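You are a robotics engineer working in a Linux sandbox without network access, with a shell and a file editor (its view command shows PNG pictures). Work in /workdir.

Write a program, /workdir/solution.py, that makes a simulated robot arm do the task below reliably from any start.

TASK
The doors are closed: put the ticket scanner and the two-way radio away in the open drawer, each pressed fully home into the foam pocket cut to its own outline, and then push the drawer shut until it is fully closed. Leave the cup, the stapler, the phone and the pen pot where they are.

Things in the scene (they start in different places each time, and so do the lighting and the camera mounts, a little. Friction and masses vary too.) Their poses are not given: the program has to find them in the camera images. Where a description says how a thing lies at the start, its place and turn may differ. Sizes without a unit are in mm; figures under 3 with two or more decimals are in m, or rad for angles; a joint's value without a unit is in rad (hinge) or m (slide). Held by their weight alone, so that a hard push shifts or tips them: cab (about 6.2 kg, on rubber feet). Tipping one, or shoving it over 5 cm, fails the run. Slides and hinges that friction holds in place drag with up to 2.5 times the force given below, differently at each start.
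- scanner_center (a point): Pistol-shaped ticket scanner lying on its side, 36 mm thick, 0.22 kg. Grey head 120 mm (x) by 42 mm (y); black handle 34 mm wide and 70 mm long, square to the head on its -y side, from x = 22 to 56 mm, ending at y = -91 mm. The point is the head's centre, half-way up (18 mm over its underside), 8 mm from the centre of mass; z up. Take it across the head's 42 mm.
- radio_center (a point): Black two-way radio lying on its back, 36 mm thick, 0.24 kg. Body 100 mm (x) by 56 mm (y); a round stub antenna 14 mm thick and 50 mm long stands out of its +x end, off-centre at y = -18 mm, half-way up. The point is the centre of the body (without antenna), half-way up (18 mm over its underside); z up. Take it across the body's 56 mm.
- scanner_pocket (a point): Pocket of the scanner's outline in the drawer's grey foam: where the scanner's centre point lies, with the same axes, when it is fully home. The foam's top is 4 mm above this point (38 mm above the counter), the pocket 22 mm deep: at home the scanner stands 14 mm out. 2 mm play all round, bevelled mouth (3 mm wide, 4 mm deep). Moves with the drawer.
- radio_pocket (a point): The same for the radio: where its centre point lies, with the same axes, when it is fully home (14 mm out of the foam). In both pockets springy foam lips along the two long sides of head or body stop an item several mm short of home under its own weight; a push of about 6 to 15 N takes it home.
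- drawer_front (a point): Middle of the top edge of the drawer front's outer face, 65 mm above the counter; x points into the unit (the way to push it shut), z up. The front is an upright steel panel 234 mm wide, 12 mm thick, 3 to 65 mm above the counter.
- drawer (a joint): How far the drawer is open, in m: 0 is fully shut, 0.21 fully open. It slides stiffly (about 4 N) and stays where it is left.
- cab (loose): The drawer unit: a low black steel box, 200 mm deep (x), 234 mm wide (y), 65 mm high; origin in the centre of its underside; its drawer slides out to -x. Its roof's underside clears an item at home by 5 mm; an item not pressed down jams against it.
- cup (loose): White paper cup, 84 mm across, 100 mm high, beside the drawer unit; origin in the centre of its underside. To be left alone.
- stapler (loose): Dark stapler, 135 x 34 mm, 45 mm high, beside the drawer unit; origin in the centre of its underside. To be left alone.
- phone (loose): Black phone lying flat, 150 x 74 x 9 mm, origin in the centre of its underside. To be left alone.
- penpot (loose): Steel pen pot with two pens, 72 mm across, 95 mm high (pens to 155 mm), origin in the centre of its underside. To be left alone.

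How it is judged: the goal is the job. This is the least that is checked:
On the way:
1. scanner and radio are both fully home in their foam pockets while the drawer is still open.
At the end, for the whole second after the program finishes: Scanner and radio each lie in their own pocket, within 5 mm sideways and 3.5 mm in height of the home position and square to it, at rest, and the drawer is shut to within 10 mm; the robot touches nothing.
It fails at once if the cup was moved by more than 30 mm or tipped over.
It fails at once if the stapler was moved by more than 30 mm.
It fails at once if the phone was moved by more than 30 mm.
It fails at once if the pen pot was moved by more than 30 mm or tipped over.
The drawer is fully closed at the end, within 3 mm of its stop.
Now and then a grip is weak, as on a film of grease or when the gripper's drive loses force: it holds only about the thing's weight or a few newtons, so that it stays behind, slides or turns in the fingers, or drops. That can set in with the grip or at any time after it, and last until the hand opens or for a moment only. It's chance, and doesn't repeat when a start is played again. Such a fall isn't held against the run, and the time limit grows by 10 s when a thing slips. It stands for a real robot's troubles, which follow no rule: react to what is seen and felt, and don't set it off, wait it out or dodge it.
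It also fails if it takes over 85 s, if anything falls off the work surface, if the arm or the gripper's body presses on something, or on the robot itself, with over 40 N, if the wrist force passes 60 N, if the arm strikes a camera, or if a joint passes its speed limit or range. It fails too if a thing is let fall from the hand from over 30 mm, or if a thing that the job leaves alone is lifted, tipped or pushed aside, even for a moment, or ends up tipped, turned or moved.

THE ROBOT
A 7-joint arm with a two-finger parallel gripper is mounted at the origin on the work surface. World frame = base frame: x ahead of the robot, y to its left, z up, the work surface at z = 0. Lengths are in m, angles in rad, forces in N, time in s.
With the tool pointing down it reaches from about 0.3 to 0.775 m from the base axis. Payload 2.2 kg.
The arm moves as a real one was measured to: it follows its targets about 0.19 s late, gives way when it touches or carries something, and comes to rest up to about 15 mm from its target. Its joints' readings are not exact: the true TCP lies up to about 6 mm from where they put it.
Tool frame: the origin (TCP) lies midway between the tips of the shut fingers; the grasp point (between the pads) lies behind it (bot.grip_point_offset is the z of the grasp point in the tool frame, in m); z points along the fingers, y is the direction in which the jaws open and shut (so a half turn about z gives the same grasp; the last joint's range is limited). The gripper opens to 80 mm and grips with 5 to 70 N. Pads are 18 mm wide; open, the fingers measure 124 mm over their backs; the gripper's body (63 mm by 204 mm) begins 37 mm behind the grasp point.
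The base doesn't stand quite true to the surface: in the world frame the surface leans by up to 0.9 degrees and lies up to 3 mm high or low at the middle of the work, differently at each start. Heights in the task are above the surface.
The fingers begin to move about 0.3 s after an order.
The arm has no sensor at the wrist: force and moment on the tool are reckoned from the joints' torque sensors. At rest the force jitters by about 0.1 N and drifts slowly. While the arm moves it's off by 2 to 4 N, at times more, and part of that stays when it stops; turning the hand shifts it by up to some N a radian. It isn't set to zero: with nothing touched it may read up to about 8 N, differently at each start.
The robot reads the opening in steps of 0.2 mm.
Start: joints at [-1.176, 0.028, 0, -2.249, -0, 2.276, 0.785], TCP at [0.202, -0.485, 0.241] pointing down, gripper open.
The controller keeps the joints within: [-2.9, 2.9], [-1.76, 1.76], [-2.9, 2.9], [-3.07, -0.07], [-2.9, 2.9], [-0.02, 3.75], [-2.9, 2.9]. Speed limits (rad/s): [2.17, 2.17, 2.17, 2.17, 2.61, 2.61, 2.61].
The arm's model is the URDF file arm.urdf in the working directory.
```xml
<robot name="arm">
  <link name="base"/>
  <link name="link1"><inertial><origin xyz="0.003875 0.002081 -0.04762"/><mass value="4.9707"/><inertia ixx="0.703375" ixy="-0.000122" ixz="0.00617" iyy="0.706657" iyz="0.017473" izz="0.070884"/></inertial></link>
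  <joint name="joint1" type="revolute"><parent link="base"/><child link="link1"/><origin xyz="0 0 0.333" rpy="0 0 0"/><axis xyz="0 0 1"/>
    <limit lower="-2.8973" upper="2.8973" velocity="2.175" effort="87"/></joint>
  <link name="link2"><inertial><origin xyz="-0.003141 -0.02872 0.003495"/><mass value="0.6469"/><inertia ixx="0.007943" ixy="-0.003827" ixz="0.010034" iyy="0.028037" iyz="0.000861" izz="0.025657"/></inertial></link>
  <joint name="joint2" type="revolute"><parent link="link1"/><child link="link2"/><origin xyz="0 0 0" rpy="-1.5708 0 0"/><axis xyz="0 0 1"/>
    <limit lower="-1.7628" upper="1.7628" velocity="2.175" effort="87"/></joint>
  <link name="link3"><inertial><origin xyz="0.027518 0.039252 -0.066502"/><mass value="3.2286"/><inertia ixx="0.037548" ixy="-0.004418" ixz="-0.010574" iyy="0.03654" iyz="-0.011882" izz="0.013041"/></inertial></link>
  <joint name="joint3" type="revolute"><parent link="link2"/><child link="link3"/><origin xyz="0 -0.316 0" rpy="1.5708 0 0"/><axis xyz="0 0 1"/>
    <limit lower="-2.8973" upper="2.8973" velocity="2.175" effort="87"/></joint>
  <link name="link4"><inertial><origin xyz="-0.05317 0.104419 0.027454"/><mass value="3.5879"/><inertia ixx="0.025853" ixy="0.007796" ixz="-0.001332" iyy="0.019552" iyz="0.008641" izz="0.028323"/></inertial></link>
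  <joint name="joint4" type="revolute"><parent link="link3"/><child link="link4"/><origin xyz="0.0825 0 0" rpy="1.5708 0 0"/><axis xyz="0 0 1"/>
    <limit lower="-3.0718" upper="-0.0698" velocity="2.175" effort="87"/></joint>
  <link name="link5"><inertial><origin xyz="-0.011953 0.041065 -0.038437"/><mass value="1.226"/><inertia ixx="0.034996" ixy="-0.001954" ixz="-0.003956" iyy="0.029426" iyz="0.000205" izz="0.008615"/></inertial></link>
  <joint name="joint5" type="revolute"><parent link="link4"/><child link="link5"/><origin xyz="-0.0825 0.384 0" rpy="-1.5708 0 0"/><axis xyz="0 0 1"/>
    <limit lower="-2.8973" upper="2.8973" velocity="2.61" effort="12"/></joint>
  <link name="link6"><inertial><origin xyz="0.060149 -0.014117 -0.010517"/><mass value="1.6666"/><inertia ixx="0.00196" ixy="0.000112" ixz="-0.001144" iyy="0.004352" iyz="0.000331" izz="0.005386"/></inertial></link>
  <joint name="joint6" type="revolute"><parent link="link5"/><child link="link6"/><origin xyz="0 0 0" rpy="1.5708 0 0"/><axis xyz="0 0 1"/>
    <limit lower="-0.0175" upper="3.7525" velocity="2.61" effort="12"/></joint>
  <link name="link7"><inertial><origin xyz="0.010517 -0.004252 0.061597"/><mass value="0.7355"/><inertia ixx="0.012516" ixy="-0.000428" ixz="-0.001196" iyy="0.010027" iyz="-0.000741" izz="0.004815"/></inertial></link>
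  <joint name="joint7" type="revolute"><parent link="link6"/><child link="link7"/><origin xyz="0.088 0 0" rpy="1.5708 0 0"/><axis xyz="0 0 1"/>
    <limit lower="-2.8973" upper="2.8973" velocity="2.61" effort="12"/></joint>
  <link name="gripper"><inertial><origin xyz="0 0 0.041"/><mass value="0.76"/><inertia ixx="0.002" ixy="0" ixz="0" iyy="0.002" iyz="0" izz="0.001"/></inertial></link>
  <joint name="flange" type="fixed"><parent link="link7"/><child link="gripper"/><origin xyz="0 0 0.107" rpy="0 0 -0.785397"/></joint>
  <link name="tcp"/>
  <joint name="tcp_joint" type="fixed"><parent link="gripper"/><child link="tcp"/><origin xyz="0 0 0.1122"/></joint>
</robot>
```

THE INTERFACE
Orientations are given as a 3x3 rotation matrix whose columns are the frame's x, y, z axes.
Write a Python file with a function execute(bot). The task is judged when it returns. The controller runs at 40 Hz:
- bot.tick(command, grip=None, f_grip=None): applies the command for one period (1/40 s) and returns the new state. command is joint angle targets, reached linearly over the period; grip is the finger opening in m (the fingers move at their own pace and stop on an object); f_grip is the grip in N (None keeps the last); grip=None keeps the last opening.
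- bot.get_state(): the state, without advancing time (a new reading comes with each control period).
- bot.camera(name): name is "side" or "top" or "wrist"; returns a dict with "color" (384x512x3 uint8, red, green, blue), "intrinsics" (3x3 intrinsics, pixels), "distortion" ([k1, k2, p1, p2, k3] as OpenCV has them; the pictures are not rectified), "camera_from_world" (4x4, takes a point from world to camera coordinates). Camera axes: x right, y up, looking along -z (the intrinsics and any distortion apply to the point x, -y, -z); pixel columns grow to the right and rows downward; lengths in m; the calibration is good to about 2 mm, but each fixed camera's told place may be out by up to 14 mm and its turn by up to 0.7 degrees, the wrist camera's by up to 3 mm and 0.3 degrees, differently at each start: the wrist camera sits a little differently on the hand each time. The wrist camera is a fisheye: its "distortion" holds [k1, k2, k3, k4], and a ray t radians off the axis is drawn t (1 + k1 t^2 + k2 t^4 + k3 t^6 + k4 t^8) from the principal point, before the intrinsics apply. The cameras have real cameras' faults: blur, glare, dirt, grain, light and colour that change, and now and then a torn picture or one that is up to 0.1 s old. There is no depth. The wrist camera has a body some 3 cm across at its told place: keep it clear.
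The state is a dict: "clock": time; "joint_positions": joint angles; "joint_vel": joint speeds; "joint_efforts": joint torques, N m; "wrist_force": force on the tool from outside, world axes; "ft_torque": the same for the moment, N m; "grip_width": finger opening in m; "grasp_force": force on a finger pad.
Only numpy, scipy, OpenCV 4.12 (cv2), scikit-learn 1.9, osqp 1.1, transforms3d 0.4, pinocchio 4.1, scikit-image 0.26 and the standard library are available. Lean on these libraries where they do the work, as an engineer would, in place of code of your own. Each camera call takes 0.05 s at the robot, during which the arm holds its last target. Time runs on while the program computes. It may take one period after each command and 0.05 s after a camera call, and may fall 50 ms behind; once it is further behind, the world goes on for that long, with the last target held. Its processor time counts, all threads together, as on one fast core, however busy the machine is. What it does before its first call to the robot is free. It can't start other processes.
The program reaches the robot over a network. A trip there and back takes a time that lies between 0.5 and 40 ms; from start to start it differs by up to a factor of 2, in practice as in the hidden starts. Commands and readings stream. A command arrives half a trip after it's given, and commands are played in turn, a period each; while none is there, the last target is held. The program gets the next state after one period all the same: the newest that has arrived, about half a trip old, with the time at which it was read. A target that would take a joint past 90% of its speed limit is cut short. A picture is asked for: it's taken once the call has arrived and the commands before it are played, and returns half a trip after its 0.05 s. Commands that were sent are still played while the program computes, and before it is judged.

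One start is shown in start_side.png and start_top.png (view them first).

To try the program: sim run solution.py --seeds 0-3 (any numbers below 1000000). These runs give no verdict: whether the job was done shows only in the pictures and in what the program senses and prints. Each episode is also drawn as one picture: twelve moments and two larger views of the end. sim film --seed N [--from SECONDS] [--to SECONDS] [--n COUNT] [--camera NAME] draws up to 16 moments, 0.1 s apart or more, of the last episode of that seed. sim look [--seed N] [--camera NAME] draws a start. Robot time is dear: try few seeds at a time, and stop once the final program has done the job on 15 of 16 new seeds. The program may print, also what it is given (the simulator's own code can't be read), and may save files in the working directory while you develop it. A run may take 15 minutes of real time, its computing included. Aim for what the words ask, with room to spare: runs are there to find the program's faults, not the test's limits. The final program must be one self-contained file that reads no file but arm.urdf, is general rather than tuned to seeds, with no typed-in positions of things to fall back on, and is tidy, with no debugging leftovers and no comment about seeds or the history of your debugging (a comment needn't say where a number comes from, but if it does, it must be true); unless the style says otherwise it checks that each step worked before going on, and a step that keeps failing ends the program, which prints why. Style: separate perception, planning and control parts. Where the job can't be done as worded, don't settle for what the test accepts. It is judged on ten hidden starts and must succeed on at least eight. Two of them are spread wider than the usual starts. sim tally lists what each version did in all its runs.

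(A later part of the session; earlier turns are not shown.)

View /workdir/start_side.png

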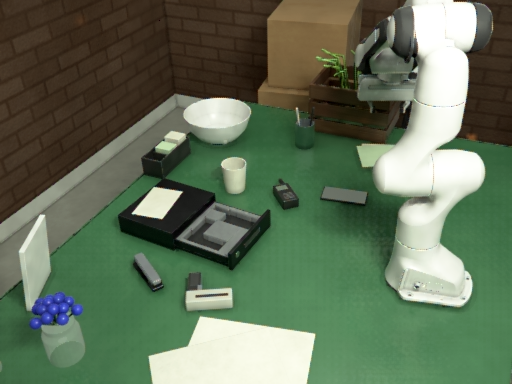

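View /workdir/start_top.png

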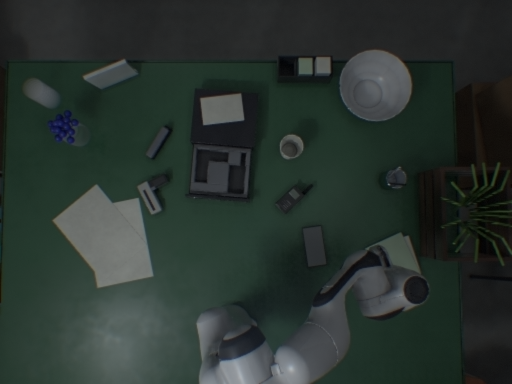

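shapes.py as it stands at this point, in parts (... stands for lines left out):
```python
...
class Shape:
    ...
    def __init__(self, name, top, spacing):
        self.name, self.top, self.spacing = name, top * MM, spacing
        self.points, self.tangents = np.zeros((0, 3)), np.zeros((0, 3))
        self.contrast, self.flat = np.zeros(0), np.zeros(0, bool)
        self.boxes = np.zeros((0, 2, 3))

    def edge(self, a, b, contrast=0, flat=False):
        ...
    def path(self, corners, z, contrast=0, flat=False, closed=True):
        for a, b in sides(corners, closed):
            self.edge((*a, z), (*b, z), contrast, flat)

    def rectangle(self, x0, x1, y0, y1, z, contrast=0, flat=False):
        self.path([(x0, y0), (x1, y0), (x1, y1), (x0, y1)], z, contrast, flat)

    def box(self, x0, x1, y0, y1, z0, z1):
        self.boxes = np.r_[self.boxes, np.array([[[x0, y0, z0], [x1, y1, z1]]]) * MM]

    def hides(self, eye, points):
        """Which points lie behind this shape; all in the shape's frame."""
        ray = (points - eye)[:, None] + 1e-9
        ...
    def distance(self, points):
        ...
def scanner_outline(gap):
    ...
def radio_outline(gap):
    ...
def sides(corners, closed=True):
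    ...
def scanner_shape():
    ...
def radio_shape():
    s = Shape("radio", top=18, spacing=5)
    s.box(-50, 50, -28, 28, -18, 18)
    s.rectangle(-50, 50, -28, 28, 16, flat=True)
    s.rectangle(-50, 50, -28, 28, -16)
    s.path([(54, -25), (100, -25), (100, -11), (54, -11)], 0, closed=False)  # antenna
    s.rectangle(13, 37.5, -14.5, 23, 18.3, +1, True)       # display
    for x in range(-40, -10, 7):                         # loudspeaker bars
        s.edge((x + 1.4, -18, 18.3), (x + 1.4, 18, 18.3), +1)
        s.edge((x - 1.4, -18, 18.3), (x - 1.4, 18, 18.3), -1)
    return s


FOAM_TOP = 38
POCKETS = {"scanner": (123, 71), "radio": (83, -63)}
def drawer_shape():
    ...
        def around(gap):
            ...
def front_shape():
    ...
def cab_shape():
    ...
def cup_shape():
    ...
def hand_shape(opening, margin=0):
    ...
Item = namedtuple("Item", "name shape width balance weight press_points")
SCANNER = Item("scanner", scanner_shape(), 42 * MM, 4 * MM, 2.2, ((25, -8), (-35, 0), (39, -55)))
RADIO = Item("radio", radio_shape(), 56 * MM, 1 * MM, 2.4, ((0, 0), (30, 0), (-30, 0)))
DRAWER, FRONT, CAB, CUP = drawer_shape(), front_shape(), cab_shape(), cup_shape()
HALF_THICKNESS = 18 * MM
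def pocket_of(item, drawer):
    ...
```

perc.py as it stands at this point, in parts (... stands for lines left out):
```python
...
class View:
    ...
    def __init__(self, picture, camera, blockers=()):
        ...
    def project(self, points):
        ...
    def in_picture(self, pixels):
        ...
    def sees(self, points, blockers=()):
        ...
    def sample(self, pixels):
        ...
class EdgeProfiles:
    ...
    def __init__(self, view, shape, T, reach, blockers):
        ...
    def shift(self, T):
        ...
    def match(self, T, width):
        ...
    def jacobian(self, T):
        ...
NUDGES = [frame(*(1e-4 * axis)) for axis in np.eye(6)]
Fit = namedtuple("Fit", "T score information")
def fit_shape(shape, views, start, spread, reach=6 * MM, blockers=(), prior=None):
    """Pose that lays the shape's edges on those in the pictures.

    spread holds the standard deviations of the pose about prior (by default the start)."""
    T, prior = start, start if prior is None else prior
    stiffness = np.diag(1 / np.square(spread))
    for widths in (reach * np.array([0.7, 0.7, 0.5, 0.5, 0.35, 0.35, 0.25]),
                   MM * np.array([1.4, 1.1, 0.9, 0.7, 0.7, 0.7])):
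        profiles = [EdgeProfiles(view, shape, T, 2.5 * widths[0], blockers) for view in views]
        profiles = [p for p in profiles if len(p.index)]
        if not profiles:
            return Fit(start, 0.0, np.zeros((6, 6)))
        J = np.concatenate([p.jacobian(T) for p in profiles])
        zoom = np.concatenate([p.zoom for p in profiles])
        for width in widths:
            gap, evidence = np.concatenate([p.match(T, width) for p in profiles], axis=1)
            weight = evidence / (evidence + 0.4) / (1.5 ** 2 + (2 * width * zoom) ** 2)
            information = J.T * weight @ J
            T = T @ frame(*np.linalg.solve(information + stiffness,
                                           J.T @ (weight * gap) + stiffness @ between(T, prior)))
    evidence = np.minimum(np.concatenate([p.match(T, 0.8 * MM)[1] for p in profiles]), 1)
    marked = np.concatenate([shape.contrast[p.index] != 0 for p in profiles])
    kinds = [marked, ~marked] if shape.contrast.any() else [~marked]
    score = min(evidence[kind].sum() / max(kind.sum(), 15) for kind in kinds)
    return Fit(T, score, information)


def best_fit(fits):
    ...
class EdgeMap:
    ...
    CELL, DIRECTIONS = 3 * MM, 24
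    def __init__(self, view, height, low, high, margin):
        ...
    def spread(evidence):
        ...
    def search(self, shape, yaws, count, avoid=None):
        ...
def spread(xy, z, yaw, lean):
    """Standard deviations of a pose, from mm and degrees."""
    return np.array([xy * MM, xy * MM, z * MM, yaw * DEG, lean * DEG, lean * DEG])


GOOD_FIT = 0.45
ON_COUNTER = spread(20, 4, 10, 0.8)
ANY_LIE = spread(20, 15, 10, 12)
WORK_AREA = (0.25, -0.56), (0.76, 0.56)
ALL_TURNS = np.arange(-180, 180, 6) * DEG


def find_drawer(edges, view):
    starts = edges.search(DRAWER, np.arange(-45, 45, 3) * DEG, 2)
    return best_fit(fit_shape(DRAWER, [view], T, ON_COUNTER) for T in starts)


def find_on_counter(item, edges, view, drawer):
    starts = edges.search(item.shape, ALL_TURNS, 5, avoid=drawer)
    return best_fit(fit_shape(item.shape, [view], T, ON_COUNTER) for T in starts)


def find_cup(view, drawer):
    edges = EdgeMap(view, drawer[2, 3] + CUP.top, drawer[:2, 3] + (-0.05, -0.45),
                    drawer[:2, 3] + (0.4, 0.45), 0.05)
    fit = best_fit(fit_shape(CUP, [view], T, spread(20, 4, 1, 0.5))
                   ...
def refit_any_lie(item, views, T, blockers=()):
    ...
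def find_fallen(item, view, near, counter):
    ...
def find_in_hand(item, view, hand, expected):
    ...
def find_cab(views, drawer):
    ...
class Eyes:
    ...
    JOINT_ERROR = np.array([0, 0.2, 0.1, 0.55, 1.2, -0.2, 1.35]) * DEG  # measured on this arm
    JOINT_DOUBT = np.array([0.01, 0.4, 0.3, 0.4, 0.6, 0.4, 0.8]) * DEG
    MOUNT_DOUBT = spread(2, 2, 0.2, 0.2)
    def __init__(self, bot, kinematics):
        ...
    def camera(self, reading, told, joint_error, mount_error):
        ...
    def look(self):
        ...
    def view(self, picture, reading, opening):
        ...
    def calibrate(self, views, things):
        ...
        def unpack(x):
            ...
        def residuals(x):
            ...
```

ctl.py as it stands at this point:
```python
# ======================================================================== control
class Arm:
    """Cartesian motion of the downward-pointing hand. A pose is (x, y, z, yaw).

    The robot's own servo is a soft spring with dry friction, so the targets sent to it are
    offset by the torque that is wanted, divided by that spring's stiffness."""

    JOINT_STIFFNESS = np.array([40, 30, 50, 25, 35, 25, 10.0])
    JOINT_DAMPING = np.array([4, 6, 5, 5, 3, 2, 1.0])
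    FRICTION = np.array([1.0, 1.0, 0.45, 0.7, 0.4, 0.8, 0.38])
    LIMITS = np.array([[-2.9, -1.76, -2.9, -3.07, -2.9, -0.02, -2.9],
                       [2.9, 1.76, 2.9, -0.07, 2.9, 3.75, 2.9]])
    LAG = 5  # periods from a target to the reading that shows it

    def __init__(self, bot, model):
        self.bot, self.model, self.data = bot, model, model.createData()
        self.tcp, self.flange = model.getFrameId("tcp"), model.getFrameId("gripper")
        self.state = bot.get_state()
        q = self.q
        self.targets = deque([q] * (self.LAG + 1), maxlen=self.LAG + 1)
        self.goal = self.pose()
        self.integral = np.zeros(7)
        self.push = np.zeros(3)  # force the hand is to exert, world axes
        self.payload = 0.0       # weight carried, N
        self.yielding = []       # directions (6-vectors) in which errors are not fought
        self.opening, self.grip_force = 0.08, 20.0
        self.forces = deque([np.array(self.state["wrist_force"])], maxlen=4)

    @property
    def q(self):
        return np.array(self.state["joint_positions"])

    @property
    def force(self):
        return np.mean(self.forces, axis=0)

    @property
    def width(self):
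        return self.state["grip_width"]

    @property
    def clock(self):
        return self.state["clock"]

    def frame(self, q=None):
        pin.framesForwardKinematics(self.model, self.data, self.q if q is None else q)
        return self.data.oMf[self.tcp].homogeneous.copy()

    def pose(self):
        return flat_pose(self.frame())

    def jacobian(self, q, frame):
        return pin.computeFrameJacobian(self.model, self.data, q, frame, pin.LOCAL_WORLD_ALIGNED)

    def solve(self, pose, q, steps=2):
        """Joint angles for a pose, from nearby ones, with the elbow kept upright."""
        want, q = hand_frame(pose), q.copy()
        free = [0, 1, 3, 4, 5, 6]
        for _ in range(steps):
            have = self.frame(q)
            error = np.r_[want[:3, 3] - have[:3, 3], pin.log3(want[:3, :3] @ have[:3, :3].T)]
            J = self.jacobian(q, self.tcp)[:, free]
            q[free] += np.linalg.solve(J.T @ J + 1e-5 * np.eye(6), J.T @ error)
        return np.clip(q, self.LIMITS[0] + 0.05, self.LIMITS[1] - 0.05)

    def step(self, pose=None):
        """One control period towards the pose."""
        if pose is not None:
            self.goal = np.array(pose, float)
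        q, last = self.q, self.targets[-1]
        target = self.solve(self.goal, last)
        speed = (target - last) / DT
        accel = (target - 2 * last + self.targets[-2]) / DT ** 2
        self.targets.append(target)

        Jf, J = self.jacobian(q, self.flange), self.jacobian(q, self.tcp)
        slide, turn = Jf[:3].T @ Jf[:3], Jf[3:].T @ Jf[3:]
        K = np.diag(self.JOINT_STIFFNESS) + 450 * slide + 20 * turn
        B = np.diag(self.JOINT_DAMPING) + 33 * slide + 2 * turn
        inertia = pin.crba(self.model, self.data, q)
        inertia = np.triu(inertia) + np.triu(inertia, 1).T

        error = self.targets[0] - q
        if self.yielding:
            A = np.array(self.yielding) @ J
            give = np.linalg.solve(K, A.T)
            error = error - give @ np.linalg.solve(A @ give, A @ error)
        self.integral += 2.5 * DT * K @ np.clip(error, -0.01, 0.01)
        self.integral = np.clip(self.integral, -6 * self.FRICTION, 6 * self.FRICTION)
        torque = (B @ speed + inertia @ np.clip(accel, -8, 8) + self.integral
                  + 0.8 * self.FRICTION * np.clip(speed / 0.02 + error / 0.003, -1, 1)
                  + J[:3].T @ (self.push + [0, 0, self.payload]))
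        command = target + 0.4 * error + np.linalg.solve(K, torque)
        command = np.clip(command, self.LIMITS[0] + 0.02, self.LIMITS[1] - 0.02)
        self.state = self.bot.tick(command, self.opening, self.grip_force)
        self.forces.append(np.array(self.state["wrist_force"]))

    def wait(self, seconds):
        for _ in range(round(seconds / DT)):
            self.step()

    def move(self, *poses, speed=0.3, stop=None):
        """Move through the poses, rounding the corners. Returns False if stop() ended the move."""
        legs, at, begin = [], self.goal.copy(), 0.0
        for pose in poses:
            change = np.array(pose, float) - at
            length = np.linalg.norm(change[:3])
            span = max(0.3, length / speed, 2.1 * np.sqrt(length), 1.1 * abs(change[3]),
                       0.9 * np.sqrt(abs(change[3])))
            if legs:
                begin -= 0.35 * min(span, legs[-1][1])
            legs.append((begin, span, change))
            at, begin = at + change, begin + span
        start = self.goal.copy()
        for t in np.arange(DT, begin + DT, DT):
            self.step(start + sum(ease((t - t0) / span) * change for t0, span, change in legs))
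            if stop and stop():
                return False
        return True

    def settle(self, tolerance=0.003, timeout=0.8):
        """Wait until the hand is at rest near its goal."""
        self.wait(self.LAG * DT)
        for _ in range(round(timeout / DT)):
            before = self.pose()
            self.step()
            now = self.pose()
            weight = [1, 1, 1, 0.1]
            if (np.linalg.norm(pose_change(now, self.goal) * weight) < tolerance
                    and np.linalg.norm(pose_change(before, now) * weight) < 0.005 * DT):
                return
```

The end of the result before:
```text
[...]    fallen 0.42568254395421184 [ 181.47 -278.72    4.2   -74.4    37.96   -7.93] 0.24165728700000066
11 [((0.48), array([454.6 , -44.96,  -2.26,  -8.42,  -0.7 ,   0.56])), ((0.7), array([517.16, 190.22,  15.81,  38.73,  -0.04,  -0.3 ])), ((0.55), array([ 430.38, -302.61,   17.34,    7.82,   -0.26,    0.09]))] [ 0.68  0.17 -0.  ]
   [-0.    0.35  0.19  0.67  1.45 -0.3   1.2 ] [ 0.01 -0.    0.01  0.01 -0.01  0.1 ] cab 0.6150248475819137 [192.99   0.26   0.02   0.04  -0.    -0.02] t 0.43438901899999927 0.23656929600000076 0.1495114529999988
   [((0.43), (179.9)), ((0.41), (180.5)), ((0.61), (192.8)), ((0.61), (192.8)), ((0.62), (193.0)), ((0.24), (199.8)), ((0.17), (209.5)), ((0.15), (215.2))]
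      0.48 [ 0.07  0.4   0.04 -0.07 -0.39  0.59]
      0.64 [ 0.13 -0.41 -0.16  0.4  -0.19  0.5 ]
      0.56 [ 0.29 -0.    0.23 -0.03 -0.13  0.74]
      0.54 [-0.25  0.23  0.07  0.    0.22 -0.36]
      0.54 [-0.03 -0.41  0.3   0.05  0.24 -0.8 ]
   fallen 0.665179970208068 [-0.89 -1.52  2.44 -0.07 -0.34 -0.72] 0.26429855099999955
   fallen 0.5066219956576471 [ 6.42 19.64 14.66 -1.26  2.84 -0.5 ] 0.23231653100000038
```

```bash
cd /workdir; python3 - <<'E'
s=open('shapes.py').read()
s=s.replace('''        self.boxes = np.zeros((0, 2, 3))
''','''        self.boxes = np.zeros((0, 2, 3))
        self.light = self.dark = np.zeros((0, 3))
''').replace('''    def box(self''','''    def spots(self, light, dark):
        """Places on the top face that are sure to be the brighter and the darker ones."""
        self.light, self.dark = (np.c_[np.array(p) * MM, [self.top] * len(p)] for p in (light, dark))

    def box(self''',1)
s=s.replace('''  # trigger
''','''  # trigger
    s.spots(light=[(x, y) for x in (-35, -10, 15, 30) for y in (-9, 14)] + [(46, 4)],
            dark=[(x, 4.5) for x in (-40, -20, 0, 15, 28)] + [(42, -32), (40, -55), (40, -75)])
''').replace('''18.3), -1)
    return s''','''18.3), -1)
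    s.spots(light=[(x, y) for x in (19, 31) for y in (-8, 4, 16)],
            dark=[(x, y) for x in (-4, 5, 43) for y in (-14, 0, 14)] + [(19, -20), (31, -20)])
    return s''')
open('shapes.py','w').write(s)
s=open('perc.py').read()
s=s.replace('''    score = min(evidence[kind].sum() / max(kind.sum(), 15) for kind in kinds)
    return Fit(T, score, information)
''','''    score = np.prod([evidence[kind].sum() / max(kind.sum(), 15) for kind in kinds]) ** (1 / len(kinds))
    if len(shape.light):
        score *= np.mean([markings_match(shape, view, T) for view in views])
    return Fit(T, score, information)


def markings_match(shape, view, T):
    """Share of the shape's visible light spots that are brighter than its dark ones."""
    light, dark = (view.sample(view.project(spots)[None])[0, view.sees(spots), 0]
                   for spots in (apply(T, shape.light), apply(T, shape.dark)))
    return np.mean(light[:, None] > dark + 0.03) if len(light) and len(dark) else 0.0
''')
s=s.replace('''def find_drawer(edges, view):
''','''def find_drawer(view):
    edges = EdgeMap(view, DRAWER.top, (0.28, -0.35), (0.6, 0.35), 0.24)
''').replace('''def find_on_counter(item, edges, view, drawer):
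    starts = edges.search(item.shape, ALL_TURNS, 5, avoid=drawer)
    return best_fit(fit_shape(item.shape, [view], T, ON_COUNTER) for T in starts)
''','''def find_on_counter(items, view, drawer, reach):
    """Best fit of each item among the places beside the drawer unit and near the camera."""
    edges = EdgeMap(view, drawer[2, 3] + 2 * HALF_THICKNESS, (0.25, view.eye[1] - reach),
                    (0.72, view.eye[1] + reach), 0.12)
    return {item: best_fit(fit_shape(item.shape, [view], T, ON_COUNTER)
                           for T in edges.search(item.shape, ALL_TURNS, 4, avoid=drawer))
            for item in items}
''').replace("WORK_AREA = (0.25, -0.56), (0.76, 0.56)\n","")
open('perc.py','w').write(s)
E
cat > plan.py <<'E'
# ======================================================================== planning
OVERVIEW = frame(0.5, 0, 0.31)  # the wrist camera has the arm's whole reach in sight from here
GRIP_DEPTH = 12.5 * MM          # fingertips below an item's top; it stands 14 mm out at home
TRAVEL_HEIGHT = 0.135           # fingertips pass over the cup, the gripper's body over the pens
PAD_HALF_WIDTH = 9 * MM


def level(T):
    return frame(*pose_of(T)[:4])


def side_views(drawer):
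    """Hand frames that show the drawer and the counter on either side of it."""
    return [level(drawer) @ frame(0.03, side * 0.13 + 0.017, 0.17, -side * 0.15) for side in (-1, 1)]


def drawer_view(drawer):
    return level(drawer) @ frame(0.075, 0.017, 0.125)


def item_view(T):
    return level(T) @ frame(-0.025, 0, 0.09)


def clearance(points, obstacles):
    return min(shape.distance(apply(np.linalg.inv(T), points)) for shape, T in obstacles)


def plan_grasp(item, T, obstacles):
    """Hand frame and opening: over the centre of mass unless something is in the way."""
    options = []
    for shift in np.array([0, -8, 8, -16, -24, -32]) * MM:
        for slack in (20 * MM, 12 * MM):
            hand = T @ frame(item.balance + shift, 0, HALF_THICKNESS - GRIP_DEPTH)
            opening = item.width + slack
            points = apply(hand, hand_shape(opening).points)
            room = min(clearance(points, obstacles), 4 * MM)
            options.append((room - 0.03 * abs(shift) + 0.02 * slack, hand, opening))
    return max(options, key=lambda option: option[0])[1:]


def carry_height(item, grip, start, end, drawer, cup):
    """Fingertip height that takes the item just over the drawer unit, or else over the cup."""
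    hang = -apply(level(start) @ grip, item.shape.points)[:, 2].min() + start[2, 3]
    low, high = (drawer[2, 3] + hang + height for height in (0.08, 0.12))
    if cup is None:
        return high
    a, b = pose_of(at_height(start, low)), pose_of(at_height(end, low))
    outline = apply(grip, item.shape.points[::3])
    swept = np.concatenate([apply(frame(*(a + u * (b - a))), outline) for u in np.linspace(0, 1, 15)])
    return low if np.linalg.norm(swept[:, :2] - cup[:2, 3], axis=1).min() > 0.058 else high


def reachable_yaw(pose):
    """The pose's yaw, counted so that the last joint gets there within its range."""
    middle = np.arctan2(pose[1], pose[0]) + np.pi / 4
    return middle + wrap(pose[3] - middle)


def move_time(start, end, speed):
    length = np.linalg.norm(end[:3] - start[:3])
    swing = np.arctan2(end[1], end[0]) - np.arctan2(start[1], start[0])
    turn = max(abs(end[3] - start[3] - swing), np.abs(end[3:] - start[3:]).max())
    return max(0.3, length / speed, 2.2 * np.sqrt(length), 1.1 * turn, np.sqrt(turn))


def trajectory(start, frames, speed):
    """Poses, one per period, through the frames with the corners rounded."""
    legs, at, clock = [], start, 0.0
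    for T in frames:
        pose = pose_of(T)
        pose[3] = reachable_yaw(pose)
        span = move_time(at, pose, speed)
        if legs:
            clock -= 0.35 * min(span, legs[-1][1])
        legs.append((clock, span, pose - at))
        at, clock = pose, clock + span
    return [start + sum(ease((t - begin) / span) * change for begin, span, change in legs)
            for t in np.arange(DT, clock + DT, DT)]


E
cat > ctl.py <<'E'
# ======================================================================== control
class Arm:
    """Cartesian motion of the hand.

    The robot's own servo is a soft spring with dry friction, so the targets sent to it are
    offset by the torque that is wanted, divided by that spring's stiffness."""

    JOINT_STIFFNESS = np.array([40, 30, 50, 25, 35, 25, 10.0])
    JOINT_DAMPING = np.array([4, 6, 5, 5, 3, 2, 1.0])
    FRICTION = np.array([1.0, 1.0, 0.45, 0.7, 0.4, 0.8, 0.38])
    LAG = 5  # periods from a target to the reading that shows it
    UP = np.array([0, 0, 1.0])

    def __init__(self, bot, kinematics, joint_error):
        self.bot, self.kinematics, self.joint_error = bot, kinematics, joint_error
        self.state = bot.get_state()
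        self.targets = deque([self.q] * (self.LAG + 1), maxlen=self.LAG + 1)
        self.goal = pose_of(self.hand)
        self.integral = np.zeros(7)
        self.push = np.zeros(3)  # force the hand is to exert, world axes
        self.payload = 0.0       # weight carried, N
        self.yielding = None     # direction in which position errors are not fought
        self.opening, self.grip_force = 0.08, 20.0
        self.forces = deque([np.array(self.state["wrist_force"])], maxlen=4)

    @property
    def q(self):
        return self.state["joint_positions"] + self.joint_error

    @property
    def hand(self):
        return self.kinematics.hand(self.q)

    @property
    def force(self):
        return np.mean(self.forces, axis=0)

    @property
    def width(self):
        return self.state["grip_width"]

    @property
    def shortfall(self):
        """From where the hand is to where it should be by now."""
        return self.kinematics.hand(self.targets[0])[:3, 3] - self.hand[:3, 3]

    def recalibrate(self, joint_error):
        self.targets.extend([q + joint_error - self.joint_error for q in self.targets])
        self.joint_error = joint_error
        self.goal = pose_of(self.kinematics.hand(self.targets[-1]))

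    def step(self):
        """One control period towards the goal."""
        q, last = self.q, self.targets[-1]
        target = self.kinematics.solve(frame(*self.goal), last)
        speed = (target - last) / DT
        accel = (target - 2 * last + self.targets[-2]) / DT ** 2
        self.targets.append(target)

        flange, tcp = self.kinematics.jacobian(q, "gripper"), self.kinematics.jacobian(q)[:3]
        slide, turn = flange[:3].T @ flange[:3], flange[3:].T @ flange[3:]
        stiffness = np.diag(self.JOINT_STIFFNESS) + 450 * slide + 20 * turn
        damping = np.diag(self.JOINT_DAMPING) + 33 * slide + 2 * turn

        error = self.targets[0] - q
        if self.yielding is not None:
            along = self.yielding @ tcp
            give = np.linalg.solve(stiffness, along)
            error = error - give * (along @ error) / (along @ give)
        self.integral += 2.5 * DT * stiffness @ np.clip(error, -0.01, 0.01)
        self.integral = np.clip(self.integral, -5 * self.FRICTION, 5 * self.FRICTION)
        torque = (damping @ speed + self.kinematics.inertia(q) @ np.clip(accel, -8, 8)
                  + 0.8 * self.FRICTION * np.clip(speed / 0.02 + error / 0.003, -1, 1)
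                  + self.integral + tcp.T @ (self.push + self.payload * self.UP))
        command = target + 0.4 * error + np.linalg.solve(stiffness, torque) - self.joint_error
        command = np.clip(command, Kinematics.LIMITS[0] + 0.02, Kinematics.LIMITS[1] - 0.02)
        self.state = self.bot.tick(command, self.opening, self.grip_force)
        self.forces.append(np.array(self.state["wrist_force"]))

    def wait(self, seconds):
        for _ in range(round(seconds / DT)):
            self.step()

    def move(self, *frames, speed=0.3, stop=None):
        """Move through the frames. Returns False if stop() ended the move."""
        path = trajectory(self.goal, frames, speed)
        for k, self.goal in enumerate(path + path[-1:] * (self.LAG if stop else 0)):
            self.step()
            if stop and stop():
                self.brake(self.goal - path[max(0, min(k, len(path)) - 1)])
                return False
        return True

    def brake(self, change):
        for share in (0.8, 0.6, 0.4, 0.2):
            self.goal = self.goal + share * change
            self.step()

    def settle(self, tolerance=3 * MM, timeout=0.6):
        """Wait until the hand is at rest near its goal."""
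        self.wait(self.LAG * DT)
        weight = np.array([1, 1, 1, 0.1, 0.1, 0.1])
        for _ in range(round(timeout / DT)):
            before = self.hand
            self.step()
            if (np.linalg.norm(between(self.hand, frame(*self.goal)) * weight) < tolerance
                    and np.linalg.norm(between(before, self.hand) * weight) < 0.005 * DT):
                return

    def lower(self, *frames, speed=0.05):
        """Move down, but stop and ease off on meeting something. Returns True if nothing was met."""
        start = self.force[2]
        if self.move(*frames, speed=speed,
                     stop=lambda: self.shortfall[2] < -7 * MM or self.force[2] - start > 10):
            return True
        self.move(at_height(frame(*self.goal), self.hand[2, 3] - 1 * MM))
        return False

    def ramp_push(self, push, seconds):
        start, count = self.push, round(seconds / DT)
        for k in range(count):
            self.push = start + (push - start) * (k + 1) / count
            self.step()

    def press(self, force):
        """Press straight down for a moment. Returns the hand's frame under load."""
        self.yielding = self.UP
        self.ramp_push(-force * self.UP, 0.45)
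        self.wait(0.45)
        loaded = self.hand
        self.ramp_push(np.zeros(3), 0.2)
        self.yielding = None
        return loaded

    def shove(self, direction, distance, slow_from, force):
        """Push along a line until the hand stalls at the given force or has gone the distance."""
        origin, start = self.hand[:3, 3], self.goal.copy()
        self.yielding = direction
        lead = speed = effort = 0.0
        travel = deque([0.0] * 16, maxlen=16)
        while lead < distance and not (effort >= force and travel[-1] - travel[0] < 0.3 * MM):
            behind = self.shortfall @ direction
            wanted = (0.09 if lead < slow_from else 0.025) * np.clip(2 - behind / 0.005, 0, 1)
            speed += np.clip(wanted - speed, -0.4 * DT, 0.25 * DT)
            lead += speed * DT
            effort = np.clip(effort + 2000 * behind * DT, 0, force)
            self.goal = start + np.r_[lead * direction, 0, 0, 0]
            self.push = effort * direction
            self.step()
            travel.append((self.hand[:3, 3] - origin) @ direction)
        stalled = self.hand
        self.ramp_push(np.zeros(3), 0.3)
        self.yielding = None
        return stalled

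    def fingers(self, opening, force=None):
        """Set the fingers and wait until they have arrived or stopped on something."""
        self.opening, self.grip_force = opening, force or self.grip_force
        widths = deque(maxlen=5)
        for k in range(round(2.5 / DT)):
            self.step()
            widths.append(self.width)
            if abs(self.width - opening) < 1 * MM or (k * DT > 0.55 and np.ptp(widths) < 0.3 * MM):
                return


E
cat > job.py <<'E'
# ======================================================================== the job
class Slip(Exception):
    """An attempt at an item went wrong, and the item has to be found and taken again."""


class Job:
    GRIP_FORCE, PRESS_FORCE, SHUT_FORCE = 60.0, 22.0, 17.0
    HOME_TOLERANCE = 1.5 * MM

    def __init__(self, bot, kinematics):
        self.eyes = Eyes(bot, kinematics)
        self.arm = Arm(bot, kinematics, self.eyes.joint_error)
        self.drawer = self.cab = self.cup = None
        self.where = {}  # each item's last known frame

    def say(self, text):
        print(f"{self.arm.state['clock']:5.1f} s  {text}")

    def run(self):
        self.survey()
        self.touch_foam()
        for item in (SCANNER, RADIO):
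            self.stow(item)
        self.confirm_stowed()
        self.shut_drawer()

    # ------------------------------------------------------------ looking
    def travel(self, target):
        """Go to a frame, first rising clear of everything if it is not close by."""
        here = frame(*self.arm.goal)
        height = self.drawer[2, 3] + TRAVEL_HEIGHT
        via = []
        if np.linalg.norm(target[:2, 3] - here[:2, 3]) > 0.06:
            via = [at_height(level(T), height) for T in (here, target) if T[2, 3] < height - 0.015]
        self.arm.move(*via, target)

    def look_from(self, target):
        self.travel(target)
        self.arm.settle()
        return self.eyes.look()

    def measure(self, fitter, needed=GOOD_FIT):
        """Fit on a fresh picture; a spoilt picture is taken again."""
        fit = fitter(self.eyes.look())
        if fit.score < needed + 0.05:
            self.arm.wait(0.15)
            fit = best_fit([fit, fitter(self.eyes.look())])
        return fit

    def others(self, but=None):
        return [(item.shape, T) for item, T in self.where.items() if item is not but]

    def obstacles(self, item):
        return [(DRAWER, self.drawer), (CAB, self.cab), *self.others(item),
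                *([(CUP, self.cup)] if self.cup is not None else [])]

    def survey(self):
        """Find everything, and calibrate the arm on it."""
        for shift in (0, 0.12, -0.12):
            self.arm.move(frame(y=shift) @ OVERVIEW)
            self.arm.settle(5 * MM)
            views = [self.eyes.look()]
            drawer = find_drawer(views[0])
            if drawer.score > 0.4:
                break
        else:
            raise Failure("the open drawer is not in sight")
        self.drawer = drawer.T
        views += [self.look_from(T) for T in side_views(self.drawer)]
        found = [find_on_counter((SCANNER, RADIO), view, self.drawer, 0.25) for view in views[1:]]
        for item in (SCANNER, RADIO):
            fit = best_fit(fits[item] for fits in found)
            self.where[item] = fit.T if fit.score > GOOD_FIT else self.search_counter(item)

        views.append(self.look_from(drawer_view(self.drawer)))
        things, views = self.eyes.calibrate(views, dict([(DRAWER, self.drawer), *self.others()]))
        self.arm.recalibrate(self.eyes.joint_error)
        self.where = {item: things[item.shape] for item in self.where}
        self.drawer = fit_shape(DRAWER, views, things[DRAWER], spread(3, 3, 1, 0.5), 3 * MM).T
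        self.cab = find_cab(views, self.drawer).T
        self.cup = find_cup(views[0], self.drawer)
        self.say(f"drawer found, {between(self.drawer, self.cab)[0] / MM:.0f} mm open")

    def search_counter(self, item):
        for side in (0.28, -0.28, 0):
            self.travel(frame(0.42, np.clip(self.drawer[1, 3] + side, -0.42, 0.42), 0.2))
            self.arm.settle()
            fit = self.measure(lambda view: find_on_counter([item], view, self.drawer, 0.25)[item])
            if fit.score > GOOD_FIT:
                return fit.T
        raise Failure(f"the {item.name} is nowhere to be seen")

    def find_again(self, item):
        """Look for an item that may have fallen or shifted."""
        near = self.where[item][:3, 3]
        for side in (0, 0.08, -0.08):
            self.travel(frame(near[0] - 0.05, near[1] + side, self.drawer[2, 3] + 0.19))
            self.arm.settle()
            fit = self.measure(lambda view: find_fallen(item, view, near, self.drawer[2, 3]))
            if fit.score > GOOD_FIT:
                self.where[item] = fit.T
                return
        self.where[item] = self.search_counter(item)

    def touch_foam(self):
        """Tie the heights that the camera gives to the fingertips."""
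        spot = self.drawer @ frame(0.085, 0.008, FOAM_TOP * MM)
        self.arm.opening = 0.02
        self.arm.move(raised(spot, 15 * MM))
        self.arm.lower(raised(spot, -2 * MM), speed=0.03)
        offset = between(spot, self.arm.press(self.PRESS_FORCE))[2]
        if abs(offset) > 9 * MM:
            raise Failure(f"the foam was felt {offset / MM:.0f} mm from where it was seen")
        self.eyes.mount_error = raised(self.eyes.mount_error, offset)
        self.drawer, self.cab = raised(self.drawer, offset), raised(self.cab, offset)
        self.where = {item: raised(T, offset) for item, T in self.where.items()}
        self.say(f"foam felt {offset / MM:+.1f} mm from where it was seen")

    # ------------------------------------------------------------ one item
    def stow(self, item):
        for _ in range(4):
            try:
                if not self.over_pocket(item):
                    self.insert(item, *self.carry(item, *self.pick(item)))
                self.press_home(item)
                return
            except Slip as slip:
                self.say(f"{item.name}: {slip}")
                self.let_go(item)
                self.find_again(item)
        raise Failure(f"the {item.name} could not be put into its pocket in four attempts")

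    def over_pocket(self, item):
        miss = between(pocket_of(item, self.drawer), self.where[item])
        return np.hypot(*miss[:2]) < 4 * MM and miss[2] < 14 * MM and abs(miss[3]) < 3 * DEG

    def holding(self, item):
        return abs(self.arm.width - item.width) < 4 * MM

    def let_go(self, item):
        self.arm.payload = 0.0
        self.arm.fingers(min(0.08, max(self.arm.width, item.width) + 14 * MM))

    def pick(self, item):
        """Grasp the item. Returns the hand frame it was taken at and its frame in the hand."""
        arm = self.arm
        arm.opening = item.width + 20 * MM
        self.travel(item_view(self.where[item]))
        arm.settle()
        T = self.where[item]
        lies_flat = between(self.drawer, T)[2] < HALF_THICKNESS + 7 * MM and tilt(T) < 5 * DEG
        if lies_flat:
            flat = T.copy()
            flat[:3, :3] = self.drawer[:3, :3] @ frame(yaw=between(self.drawer, T)[3])[:3, :3]
            fit = self.measure(lambda view: fit_shape(item.shape, [view], flat, spread(10, 3, 5, 0.4)))
        else:
            fit = self.measure(lambda view: refit_any_lie(item, [view], T, self.others(item)))
        if fit.score < GOOD_FIT:
            raise Slip("it is not where it was seen")
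        self.where[item] = fit.T

        grasp, arm.opening = plan_grasp(item, fit.T, self.obstacles(item))
        arm.move(grasp @ frame(z=30 * MM))
        arm.lower(grasp)
        if between(grasp, arm.hand)[2] > 6 * MM:
            raise Slip("the fingers met something on the way down")
        arm.fingers(0.0, self.GRIP_FORCE)
        if not self.holding(item):
            raise Slip(f"the fingers closed to {arm.width / MM:.0f} mm")
        self.say(f"{item.name} grasped")
        return arm.hand, np.linalg.inv(grasp) @ fit.T

    def move_holding(self, item, grip, *frames):
        kept = self.arm.move(*frames, stop=lambda: not self.holding(item))
        self.where[item] = self.arm.hand @ grip
        if not kept:
            raise Slip("it fell from the fingers")

    def check_grip(self, item, grip, taken_at):
        """The item's frame in the hand and the picture showing it; a bad grip is given up."""
        views = []

        def fitter(view):
            views.append(view)
            return find_in_hand(item, view, view.hand, grip)

        fit = self.measure(fitter)
        if not self.holding(item):
            raise Slip("it fell from the fingers")
        seen = np.linalg.inv(views[-1].hand) @ fit.T
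        if fit.score < GOOD_FIT or tilt(seen) > 9 * DEG:
            self.put_back(item, seen if fit.score > GOOD_FIT else grip @ frame(pitch=0.6), taken_at)
            raise Slip("it has turned in the fingers")
        return seen, views[-1]

    def put_back(self, item, grip, taken_at):
        here = frame(*self.arm.goal)
        if np.linalg.norm(here[:2, 3] - taken_at[:2, 3]) > 0.02:
            height = carry_height(item, grip, here, taken_at, self.drawer, self.cup)
            self.move_holding(item, grip, at_height(here, height), at_height(taken_at, height))
        self.arm.lower(taken_at, speed=0.07)
        self.where[item] = taken_at

    def carry(self, item, taken_at, grip):
        """Lift the item and bring it over its pocket."""
        arm = self.arm
        home = pocket_of(item, self.drawer)
        height = carry_height(item, grip, taken_at, home @ np.linalg.inv(grip), self.drawer, self.cup)
        height = max(height, taken_at[2, 3] + 0.025)
        arm.payload = item.weight
        self.move_holding(item, grip, at_height(taken_at, height))
        grip, _ = self.check_grip(item, grip, taken_at)
        goal = home @ np.linalg.inv(grip)
        self.move_holding(item, grip, at_height(goal, height), raised(goal, 42 * MM))
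        return taken_at, grip

    def insert(self, item, taken_at, grip):
        """Line the item up with its pocket, both seen in one picture, and push it in."""
        arm = self.arm
        for _ in range(3):
            arm.settle(1.5 * MM)
            grip, view = self.check_grip(item, grip, taken_at)
            self.track_drawer(view, [(item.shape, view.hand @ grip), *self.others(item)])
            goal = pocket_of(item, self.drawer) @ np.linalg.inv(grip)
            self.move_holding(item, grip, raised(goal, 28 * MM))
            arm.settle(1.2 * MM, 0.4)
            arm.lower(raised(goal, 4 * MM), speed=0.035)
            if between(goal, arm.hand)[2] > 14 * MM:
                self.wiggle(goal)
            if between(goal, arm.hand)[2] < 14 * MM:
                break
            self.say(f"{item.name} caught on the pocket's mouth")
            self.move_holding(item, grip, raised(goal, 42 * MM))
        else:
            self.put_back(item, grip, taken_at)
            raise Slip("it does not enter its pocket")
        arm.payload = 0.0
        arm.move(goal)
        arm.press(self.PRESS_FORCE)
        self.where[item] = arm.hand @ grip
        self.let_go(item)

    def track_drawer(self, view, blockers):
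        fit = fit_shape(DRAWER, [view], self.drawer, spread(2, 0.7, 0.3, 0.1), 4 * MM, blockers)
        if fit.score > 0.35:
            self.drawer = fit.T

    def wiggle(self, goal):
        """Circle with light pressure until the item drops into the bevel."""
        arm = self.arm
        height = arm.hand[2, 3] - 6 * MM
        arm.yielding = arm.UP
        for angle in np.arange(6) * np.pi / 3:
            side = frame(3 * MM * np.cos(angle), 3 * MM * np.sin(angle))
            arm.move(at_height(goal @ side, height))
            if arm.hand[2, 3] < height + 2.5 * MM:
                break
        arm.yielding = None
        if arm.hand[2, 3] < height + 2.5 * MM:
            arm.lower(raised(goal, 4 * MM), speed=0.035)

    def press_home(self, item):
        """Press on the item's top with the fingertips, which also measures its height."""
        arm = self.arm
        top = pocket_of(item, self.drawer) @ frame(z=HALF_THICKNESS)
        for x, y in item.press_points[:2]:
            spot = top @ frame(x * MM, y * MM)
            here = frame(*arm.goal)
            if np.linalg.norm(here[:2, 3] - spot[:2, 3]) < 0.1 and here[2, 3] < spot[2, 3] + 0.01:
                arm.move(at_height(here, spot[2, 3] + 18 * MM))
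            arm.opening = 0.008
            arm.move(raised(spot, 18 * MM))
            arm.fingers(0.008)
            arm.lower(raised(spot, -1 * MM), speed=0.035)
            proud = between(spot, arm.press(self.PRESS_FORCE))[2]
            if proud > self.HOME_TOLERANCE:
                proud = between(spot, arm.press(self.PRESS_FORCE + 8))[2]
            self.say(f"{item.name} pressed, top {proud / MM:+.1f} mm from home")
            if not -4 * MM < proud < 2 * self.HOME_TOLERANCE:
                raise Slip("it is not seated")
        self.where[item] = pocket_of(item, self.drawer)

    def confirm_stowed(self):
        """See both items lying in their pockets before the drawer is moved."""
        for _ in range(3):
            self.arm.opening = 0.04
            self.track_drawer(self.look_from(drawer_view(self.drawer)), self.others())
            wrong = [item for item in self.where if not self.seen_home(item)]
            if not wrong:
                return
            self.find_again(wrong[0])
            self.stow(wrong[0])
        raise Failure("the items do not stay home in their pockets")

    def seen_home(self, item):
        home = pocket_of(item, self.drawer)
        fit = self.measure(lambda view: fit_shape(item.shape, [view], home, spread(3, 3, 2, 1.5), 4 * MM,
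                                                  [(DRAWER, self.drawer), *self.others(item)]))
        miss = between(home, fit.T)
        self.say(f"{item.name} seen {np.hypot(*miss[:2]) / MM:.1f} mm beside and "
                 f"{miss[2] / MM:+.1f} mm above home")
        return fit.score > 0.35 and np.hypot(*miss[:2]) < 5 * MM and miss[2] < 3.5 * MM

    # ------------------------------------------------------------ the drawer
    def shut_drawer(self):
        arm = self.arm
        for _ in range(3):
            gap = between(self.drawer, self.cab)[0]
            start = self.drawer @ frame(-PAD_HALF_WIDTH - 14 * MM, 0, 44 * MM)
            arm.opening = 0.02
            arm.move(raised(start, 0.06))
            arm.lower(start, speed=0.1)
            stalled = arm.shove(self.drawer[:3, 0], gap + 0.07, gap, self.SHUT_FORCE)
            felt = -between(self.cab, stalled)[0] - PAD_HALF_WIDTH
            self.drawer = self.cab @ frame(-felt)
            back = stalled @ frame(-25 * MM)
            arm.move(back, raised(back, 0.09))
            arm.settle()
            along = np.array([10 * MM, 1 * MM, 0.5 * MM, 0.003, 0.003, 0.003])
            fit = self.measure(lambda view: fit_shape(FRONT, [view], self.drawer, along))
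            seen = between(fit.T, self.cab)[0] if fit.score > 0.35 else felt
            self.say(f"drawer pushed: felt {felt / MM:+.1f} mm, seen {seen / MM:+.1f} mm from shut")
            if seen < 3 * MM:
                return
            self.drawer = self.cab @ frame(-seen)
        raise Failure("the drawer does not go fully shut")


def execute(bot):
    job = Job(bot, Kinematics())
    try:
        job.run()
        job.say("done")
    except Failure as failure:
        job.say(f"stopped: {failure}")
    job.arm.wait(0.2)
E
cat > dbg.py <<'E'

import pickle,time,os
np.set_printoptions(precision=2,suppress=True,linewidth=170)
U=np.array([1e3]*3+[1/DEG]*3);LOG=[];PICS=[];J=[]
_look=Eyes.look
def look(s):
    v=_look(s);PICS.append((J[0].arm.state['clock'],v.source,s.joint_error,s.mount_error));return v
Eyes.look=look
_step=Arm.step
def step(s):
    _step(s);LOG.append(np.r_[s.state['clock'],s.goal,pose_of(s.hand),s.state['wrist_force'],s.push,s.width,s.state['grasp_force']])
Arm.step=step
_m=Job.measure
def measure(s,f,*a):
    r=_m(s,f,*a);print('         %.1f fit %.2f'%(s.arm.state['clock'],r.score),'in hand',between(s.arm.hand,r.T)*U,'world',pose_of(r.T)*U,'gf %.0f w %.1f'%(s.arm.state['grasp_force'],s.arm.width*1e3));return r
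Job.measure=measure
_t=Job.track_drawer
def track(s,v,b):
    d=s.drawer;_t(s,v,b);print('         track',between(d,s.drawer)*U,round(fit_shape(DRAWER,[v],s.drawer,spread(2,.7,.3,.1),.004,b).score,2) if 0 else '')
Job.track_drawer=track
_p=Arm.press
def press(s,f):
    z=s.hand[2,3];n=len(LOG);f0=s.force[2];r=_p(s,f);print('         press dz %.1f dF %.1f'%((r[2,3]-z)*1e3,max(l[15] for l in LOG[n:])-f0),between(frame(*s.goal),r)*U);return r
Arm.press=press
_s=Job.survey
def survey(s):
    _s(s);print('         ',s.eyes.joint_error/DEG,pose_of(s.eyes.mount_error)*U,pose_of(s.drawer)*U,'cup',None if s.cup is None else s.cup[:2,3])
Job.survey=survey
_i=Job.__init__
def init(s,*a):
    _i(s,*a);J.append(s)
Job.__init__=init
_e=execute
def execute(bot):
    try:_e(bot)
    finally:
        pickle.dump((np.array(LOG),PICS),open('data/run_%d.pkl'%(time.time()*1000),'wb'))
E
cat > mk.sh <<'E'
cat head.py shapes.py perc.py plan.py ctl.py job.py > solution.py; cat solution.py dbg.py > dev.py
E
cat > go.sh <<'E'
# usage: go.sh prog seed...
p=$1; shift
for s in "$@"; do sim run $p --seeds $s | grep -v '^1 run'; f=$(ls -t data/run_*.pkl 2>/dev/null| head -1); [ -n "$f" ] && mv $f data/r$s.pkl; done
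E
sh mk.sh; sh go.sh dev.py 0
```

```text
seed 0: stopped at 105.01 s: out of time (105.01 s, 1.54 s of it while the program computed)
  peaks (forces smoothed over 0.04 s; joint_speed as a share of its limit): {'wrist_N': 31.49, 'joint_speed': 0.67}
  printed:
             6.3 fit 0.76 in hand [  96.75  -29.87 -174.89   -3.53   -0.1     0.05] world [516.18 239.83  25.37  -3.59  -0.14   0.08] gf 0 w 80.0
      7.8 s  drawer found, 207 mm open
              [ 0.    0.28  0.12  0.51  1.16 -0.17  1.35] [ 0.23 -0.02  0.   -0.   -0.06 -0.02] [437.51  -8.99   3.78  -8.41  -0.     0.75] cup None
             press dz -2.4 dF 16.9 [-0.42 -1.12 -1.41 -0.05  0.13 -0.08]
     10.8 s  foam felt -1.4 mm from where it was seen
             12.8 fit 0.71 in hand [ 26.04  -3.79 -87.62   0.34  -0.27   0.79] world [516.04 239.25  22.84  -3.81  -0.08   0.77] gf 0 w 61.9
     14.8 s  scanner grasped
             15.7 fit 0.67 in hand [-4.88 -1.23 -6.64 -0.22 -2.31  0.28] world [514.21 238.42 138.69  -3.97  -2.37   1.21] gf 47 w 41.6
             17.6 fit 0.68 in hand [-4.92 -1.3  -7.13 -0.55 -3.31  0.34] world [568.54  42.35  76.92  -8.8   -0.81   0.65] gf 47 w 41.6
             track [-0.94 -0.53 -0.06 -0.01 -0.    0.  ] 
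             press dz -4.2 dF 17.3 [-0.69 -0.63 -1.16 -0.08  0.19 -0.07]
             press dz -1.1 dF 20.1 [-0.53  1.05  2.76  0.1   0.07  0.08]
             press dz -0.6 dF 11.5 [-0.1   0.93  2.52  0.09 -0.05  0.08]
     25.3 s  scanner pressed, top +1.5 mm from home
             press dz -7.3 dF 19.8 [-2.91 -1.11 -4.08 -0.06  0.46 -0.2 ]
     28.0 s  scanner pressed, top -5.1 mm from home
     28.0 s  scanner: it is not seated
             30.3 fit 0.73 in hand [  55.56   -1.44 -147.83   -7.69    1.62   -1.62] world [572.64  40.12  41.97  -7.76   1.85  -1.6 ] gf 0 w 56.0
             31.3 fit 0.64 in hand [ 27.63   0.24 -91.17   0.16   2.67  -0.79] world [574.27  40.26  39.25  -7.56   2.86  -0.81] gf 0 w 61.9
     33.3 s  scanner grasped
             34.1 fit 0.70 in hand [26.57 -1.82 -7.62 -0.45 -2.59  1.  ] world [572.15  40.03 136.69  -7.93   0.2    0.12] gf 60 w 41.6
             35.2 fit 0.76 in hand [27.98 -1.72 -7.3  -0.94 -4.32  1.5 ] world [567.53  42.09  78.04  -8.92  -1.48   1.11] gf 60 w 41.6
             track [ 2.89  0.12  0.14 -0.01 -0.    0.  ] 
             press dz -4.8 dF 18.3 [-1.07 -0.98 -1.71 -0.1   0.22 -0.07]
             press dz -0.8 dF 20.4 [ 0.6  -0.56  2.65  0.05 -0.07 -0.04]
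             press dz -0.6 dF 12.0 [ 0.45 -0.54  2.4   0.01 -0.05 -0.02]
     42.7 s  scanner pressed, top +1.4 mm from home
             press dz -6.0 dF 20.3 [-3.54  0.68 -2.79 -0.02  0.47 -0.07]
     45.4 s  scanner pressed, top -3.8 mm from home
             47.6 fit 0.69 in hand [ 26.06  -2.01 -88.6    0.37  -0.38   0.42] world [ 445.69 -261.12   17.45   28.69   -0.33    0.57] gf 0 w 76.1
     49.6 s  radio grasped
             50.5 fit 0.75 in hand [-1.08 -0.96 -3.78 -0.64  1.39  0.04] world [ 445.79 -260.69  141.62   28.03    0.81    0.66] gf 60 w 55.6
             52.4 fit 0.53 in hand [-1.21 -1.22 -4.45 -0.39  0.53 -0.25] world [511.54 -85.08  75.03  -8.28  -0.74   0.48] gf 60 w 55.6
             track [ 3.81  0.74 -0.04  0.1   0.    0.  ] 
             press dz -7.1 dF 15.7 [-1.3   0.21 -4.07  0.    0.29 -0.  ]
             press dz -10.4 dF 14.5 [-5.14 -0.27 -6.69 -0.03  0.73 -0.02]
     59.0 s  radio pressed, top -7.7 mm from home
     59.0 s  radio: it is not seated
             61.5 fit 0.69 in hand [  58.21   -2.66 -148.84   -8.7    -3.44    9.7 ] world [523.12 -87.06  41.52  -8.76  -3.35   9.75] gf 0 w 70.0
             62.5 fit 0.65 in hand [ 24.23  -0.16 -89.4    0.41  -0.22  10.93] world [521.49 -86.4   40.38  -8.25   0.01  10.93] gf 0 w 76.1
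     64.5 s  radio grasped
             65.3 fit 0.50 in hand [-3.55 -1.16 -9.27 -0.76  0.74 -0.12] world [519.39 -84.14 130.31  -8.77   0.99  11.19] gf 60 w 55.6
             66.9 fit 0.48 in hand [ -3.49  -1.15 -10.27  -0.79   0.39  -0.21] world [514.79 -83.88  75.84  -8.28  -0.22   0.55] gf 60 w 55.6
             track [ 4.03 -0.29 -0.28  0.08  0.02 -0.01] 
             press dz -5.1 dF 17.1 [-1.37  0.2  -2.32 -0.11  0.22  0.03]
             press dz -8.4 dF 18.9 [-4.74 -0.33 -4.29 -0.03  0.63 -0.02]
     73.4 s  radio pressed, top -5.3 mm from home
     73.4 s  radio: it is not seated
             75.9 fit 0.67 in hand [  57.25   -2.38 -148.93   -8.56   -2.65    9.89] world [526.2  -87.75  41.    -8.63  -2.57   9.92] gf 0 w 70.0
             76.9 fit 0.67 in hand [ 24.55  -0.12 -89.2    0.14  -0.83   8.81] world [524.86 -87.16  40.1   -8.38  -0.61   8.82] gf 0 w 76.1
     78.9 s  radio grasped
             79.7 fit 0.62 in hand [-3.93 -1.41 -7.61 -0.26  2.78  0.05] world [522.24 -84.87 133.46  -8.11   2.18   9.24] gf 60 w 55.6
             81.0 fit 0.55 in hand [-3.66 -1.29 -8.76 -0.45  1.13 -0.14] world [519.35 -84.83  75.91  -8.34  -1.53   0.38] gf 60 w 55.6
             track [ 3.35 -0.04 -0.11 -0.    0.01 -0.01] 
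             press dz -6.4 dF 15.8 [-1.79 -0.39 -3.04 -0.08  0.32 -0.02]
             press dz -6.6 dF 17.0 [-4.26  0.45 -2.38 -0.02  0.56  0.05]
     87.5 s  radio pressed, top -3.4 mm from home
             press dz -0.8 dF 17.4 [ 0.25 -1.02  0.15 -0.05  0.04 -0.01]
             press dz -3.8 dF 12.2 [-1.63 -0.91 -3.32 -0.04  0.3  -0.01]
     91.4 s  radio pressed, top -0.9 mm from home
             track [ 4.55 -0.29  0.39 -0.03 -0.   -0.  ] 
             93.1 fit 0.33 in hand [ 54.17  52.52 -89.72   0.78   0.37   0.81] world [588.7   39.15  37.1   -7.64   0.34   0.83] gf 0 w 39.9
     93.1 s  scanner seen 2.1 mm beside and -0.2 mm above home
             93.1 fit 0.69 in hand [ 14.39 -81.16 -92.49   0.62   0.4    0.97] world [529.78 -87.27  34.26  -7.79   0.37   0.99] gf 0 w 39.9
     93.1 s  radio seen 1.9 mm beside and -1.4 mm above home
             94.0 fit 0.65 in hand [  65.33   -4.99 -147.98   -7.61   10.76   -1.76] world [585.55  37.72  45.57  -7.59  10.63  -1.75] gf 0 w 39.9
             press dz -0.8 dF 21.3 [-0.02 -0.13  2.84 -0.06 -0.03 -0.04]
             press dz -0.6 dF 12.2 [-0.09 -0.1   2.6  -0.08 -0.01 -0.02]
     98.0 s  scanner pressed, top +1.6 mm from home
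             press dz -2.1 dF 20.7 [-1.41 -0.07  1.26  0.09  0.08 -0.02]
    100.6 s  scanner pressed, top +0.3 mm from home
             track [ 1.29 -0.04  0.13 -0.01  0.01  0.  ] 
             101.9 fit 0.32 in hand [ 49.31  53.58 -90.01   0.54  -0.12   1.12] world [587.79  39.83  36.19  -7.87  -0.     1.28] gf 0 w 39.9
    101.9 s  scanner seen 0.4 mm beside and -1.3 mm above home
             101.9 fit 0.68 in hand [ 11.71 -80.64 -91.4    0.71   0.09   0.92] world [530.94 -87.43  34.5   -7.71   0.21   1.08] gf 0 w 39.9
    101.9 s  radio seen 1.8 mm beside and -1.2 mm above home
             102.8 fit 0.72 in hand [  53.31   -2.79 -150.01   -7.77    2.5     0.81] world [590.03  37.9   43.5   -7.84   2.43   0.87] gf 0 w 39.9
seed 0 drawn, picture: /workdir/pics/film_7_0.png
```

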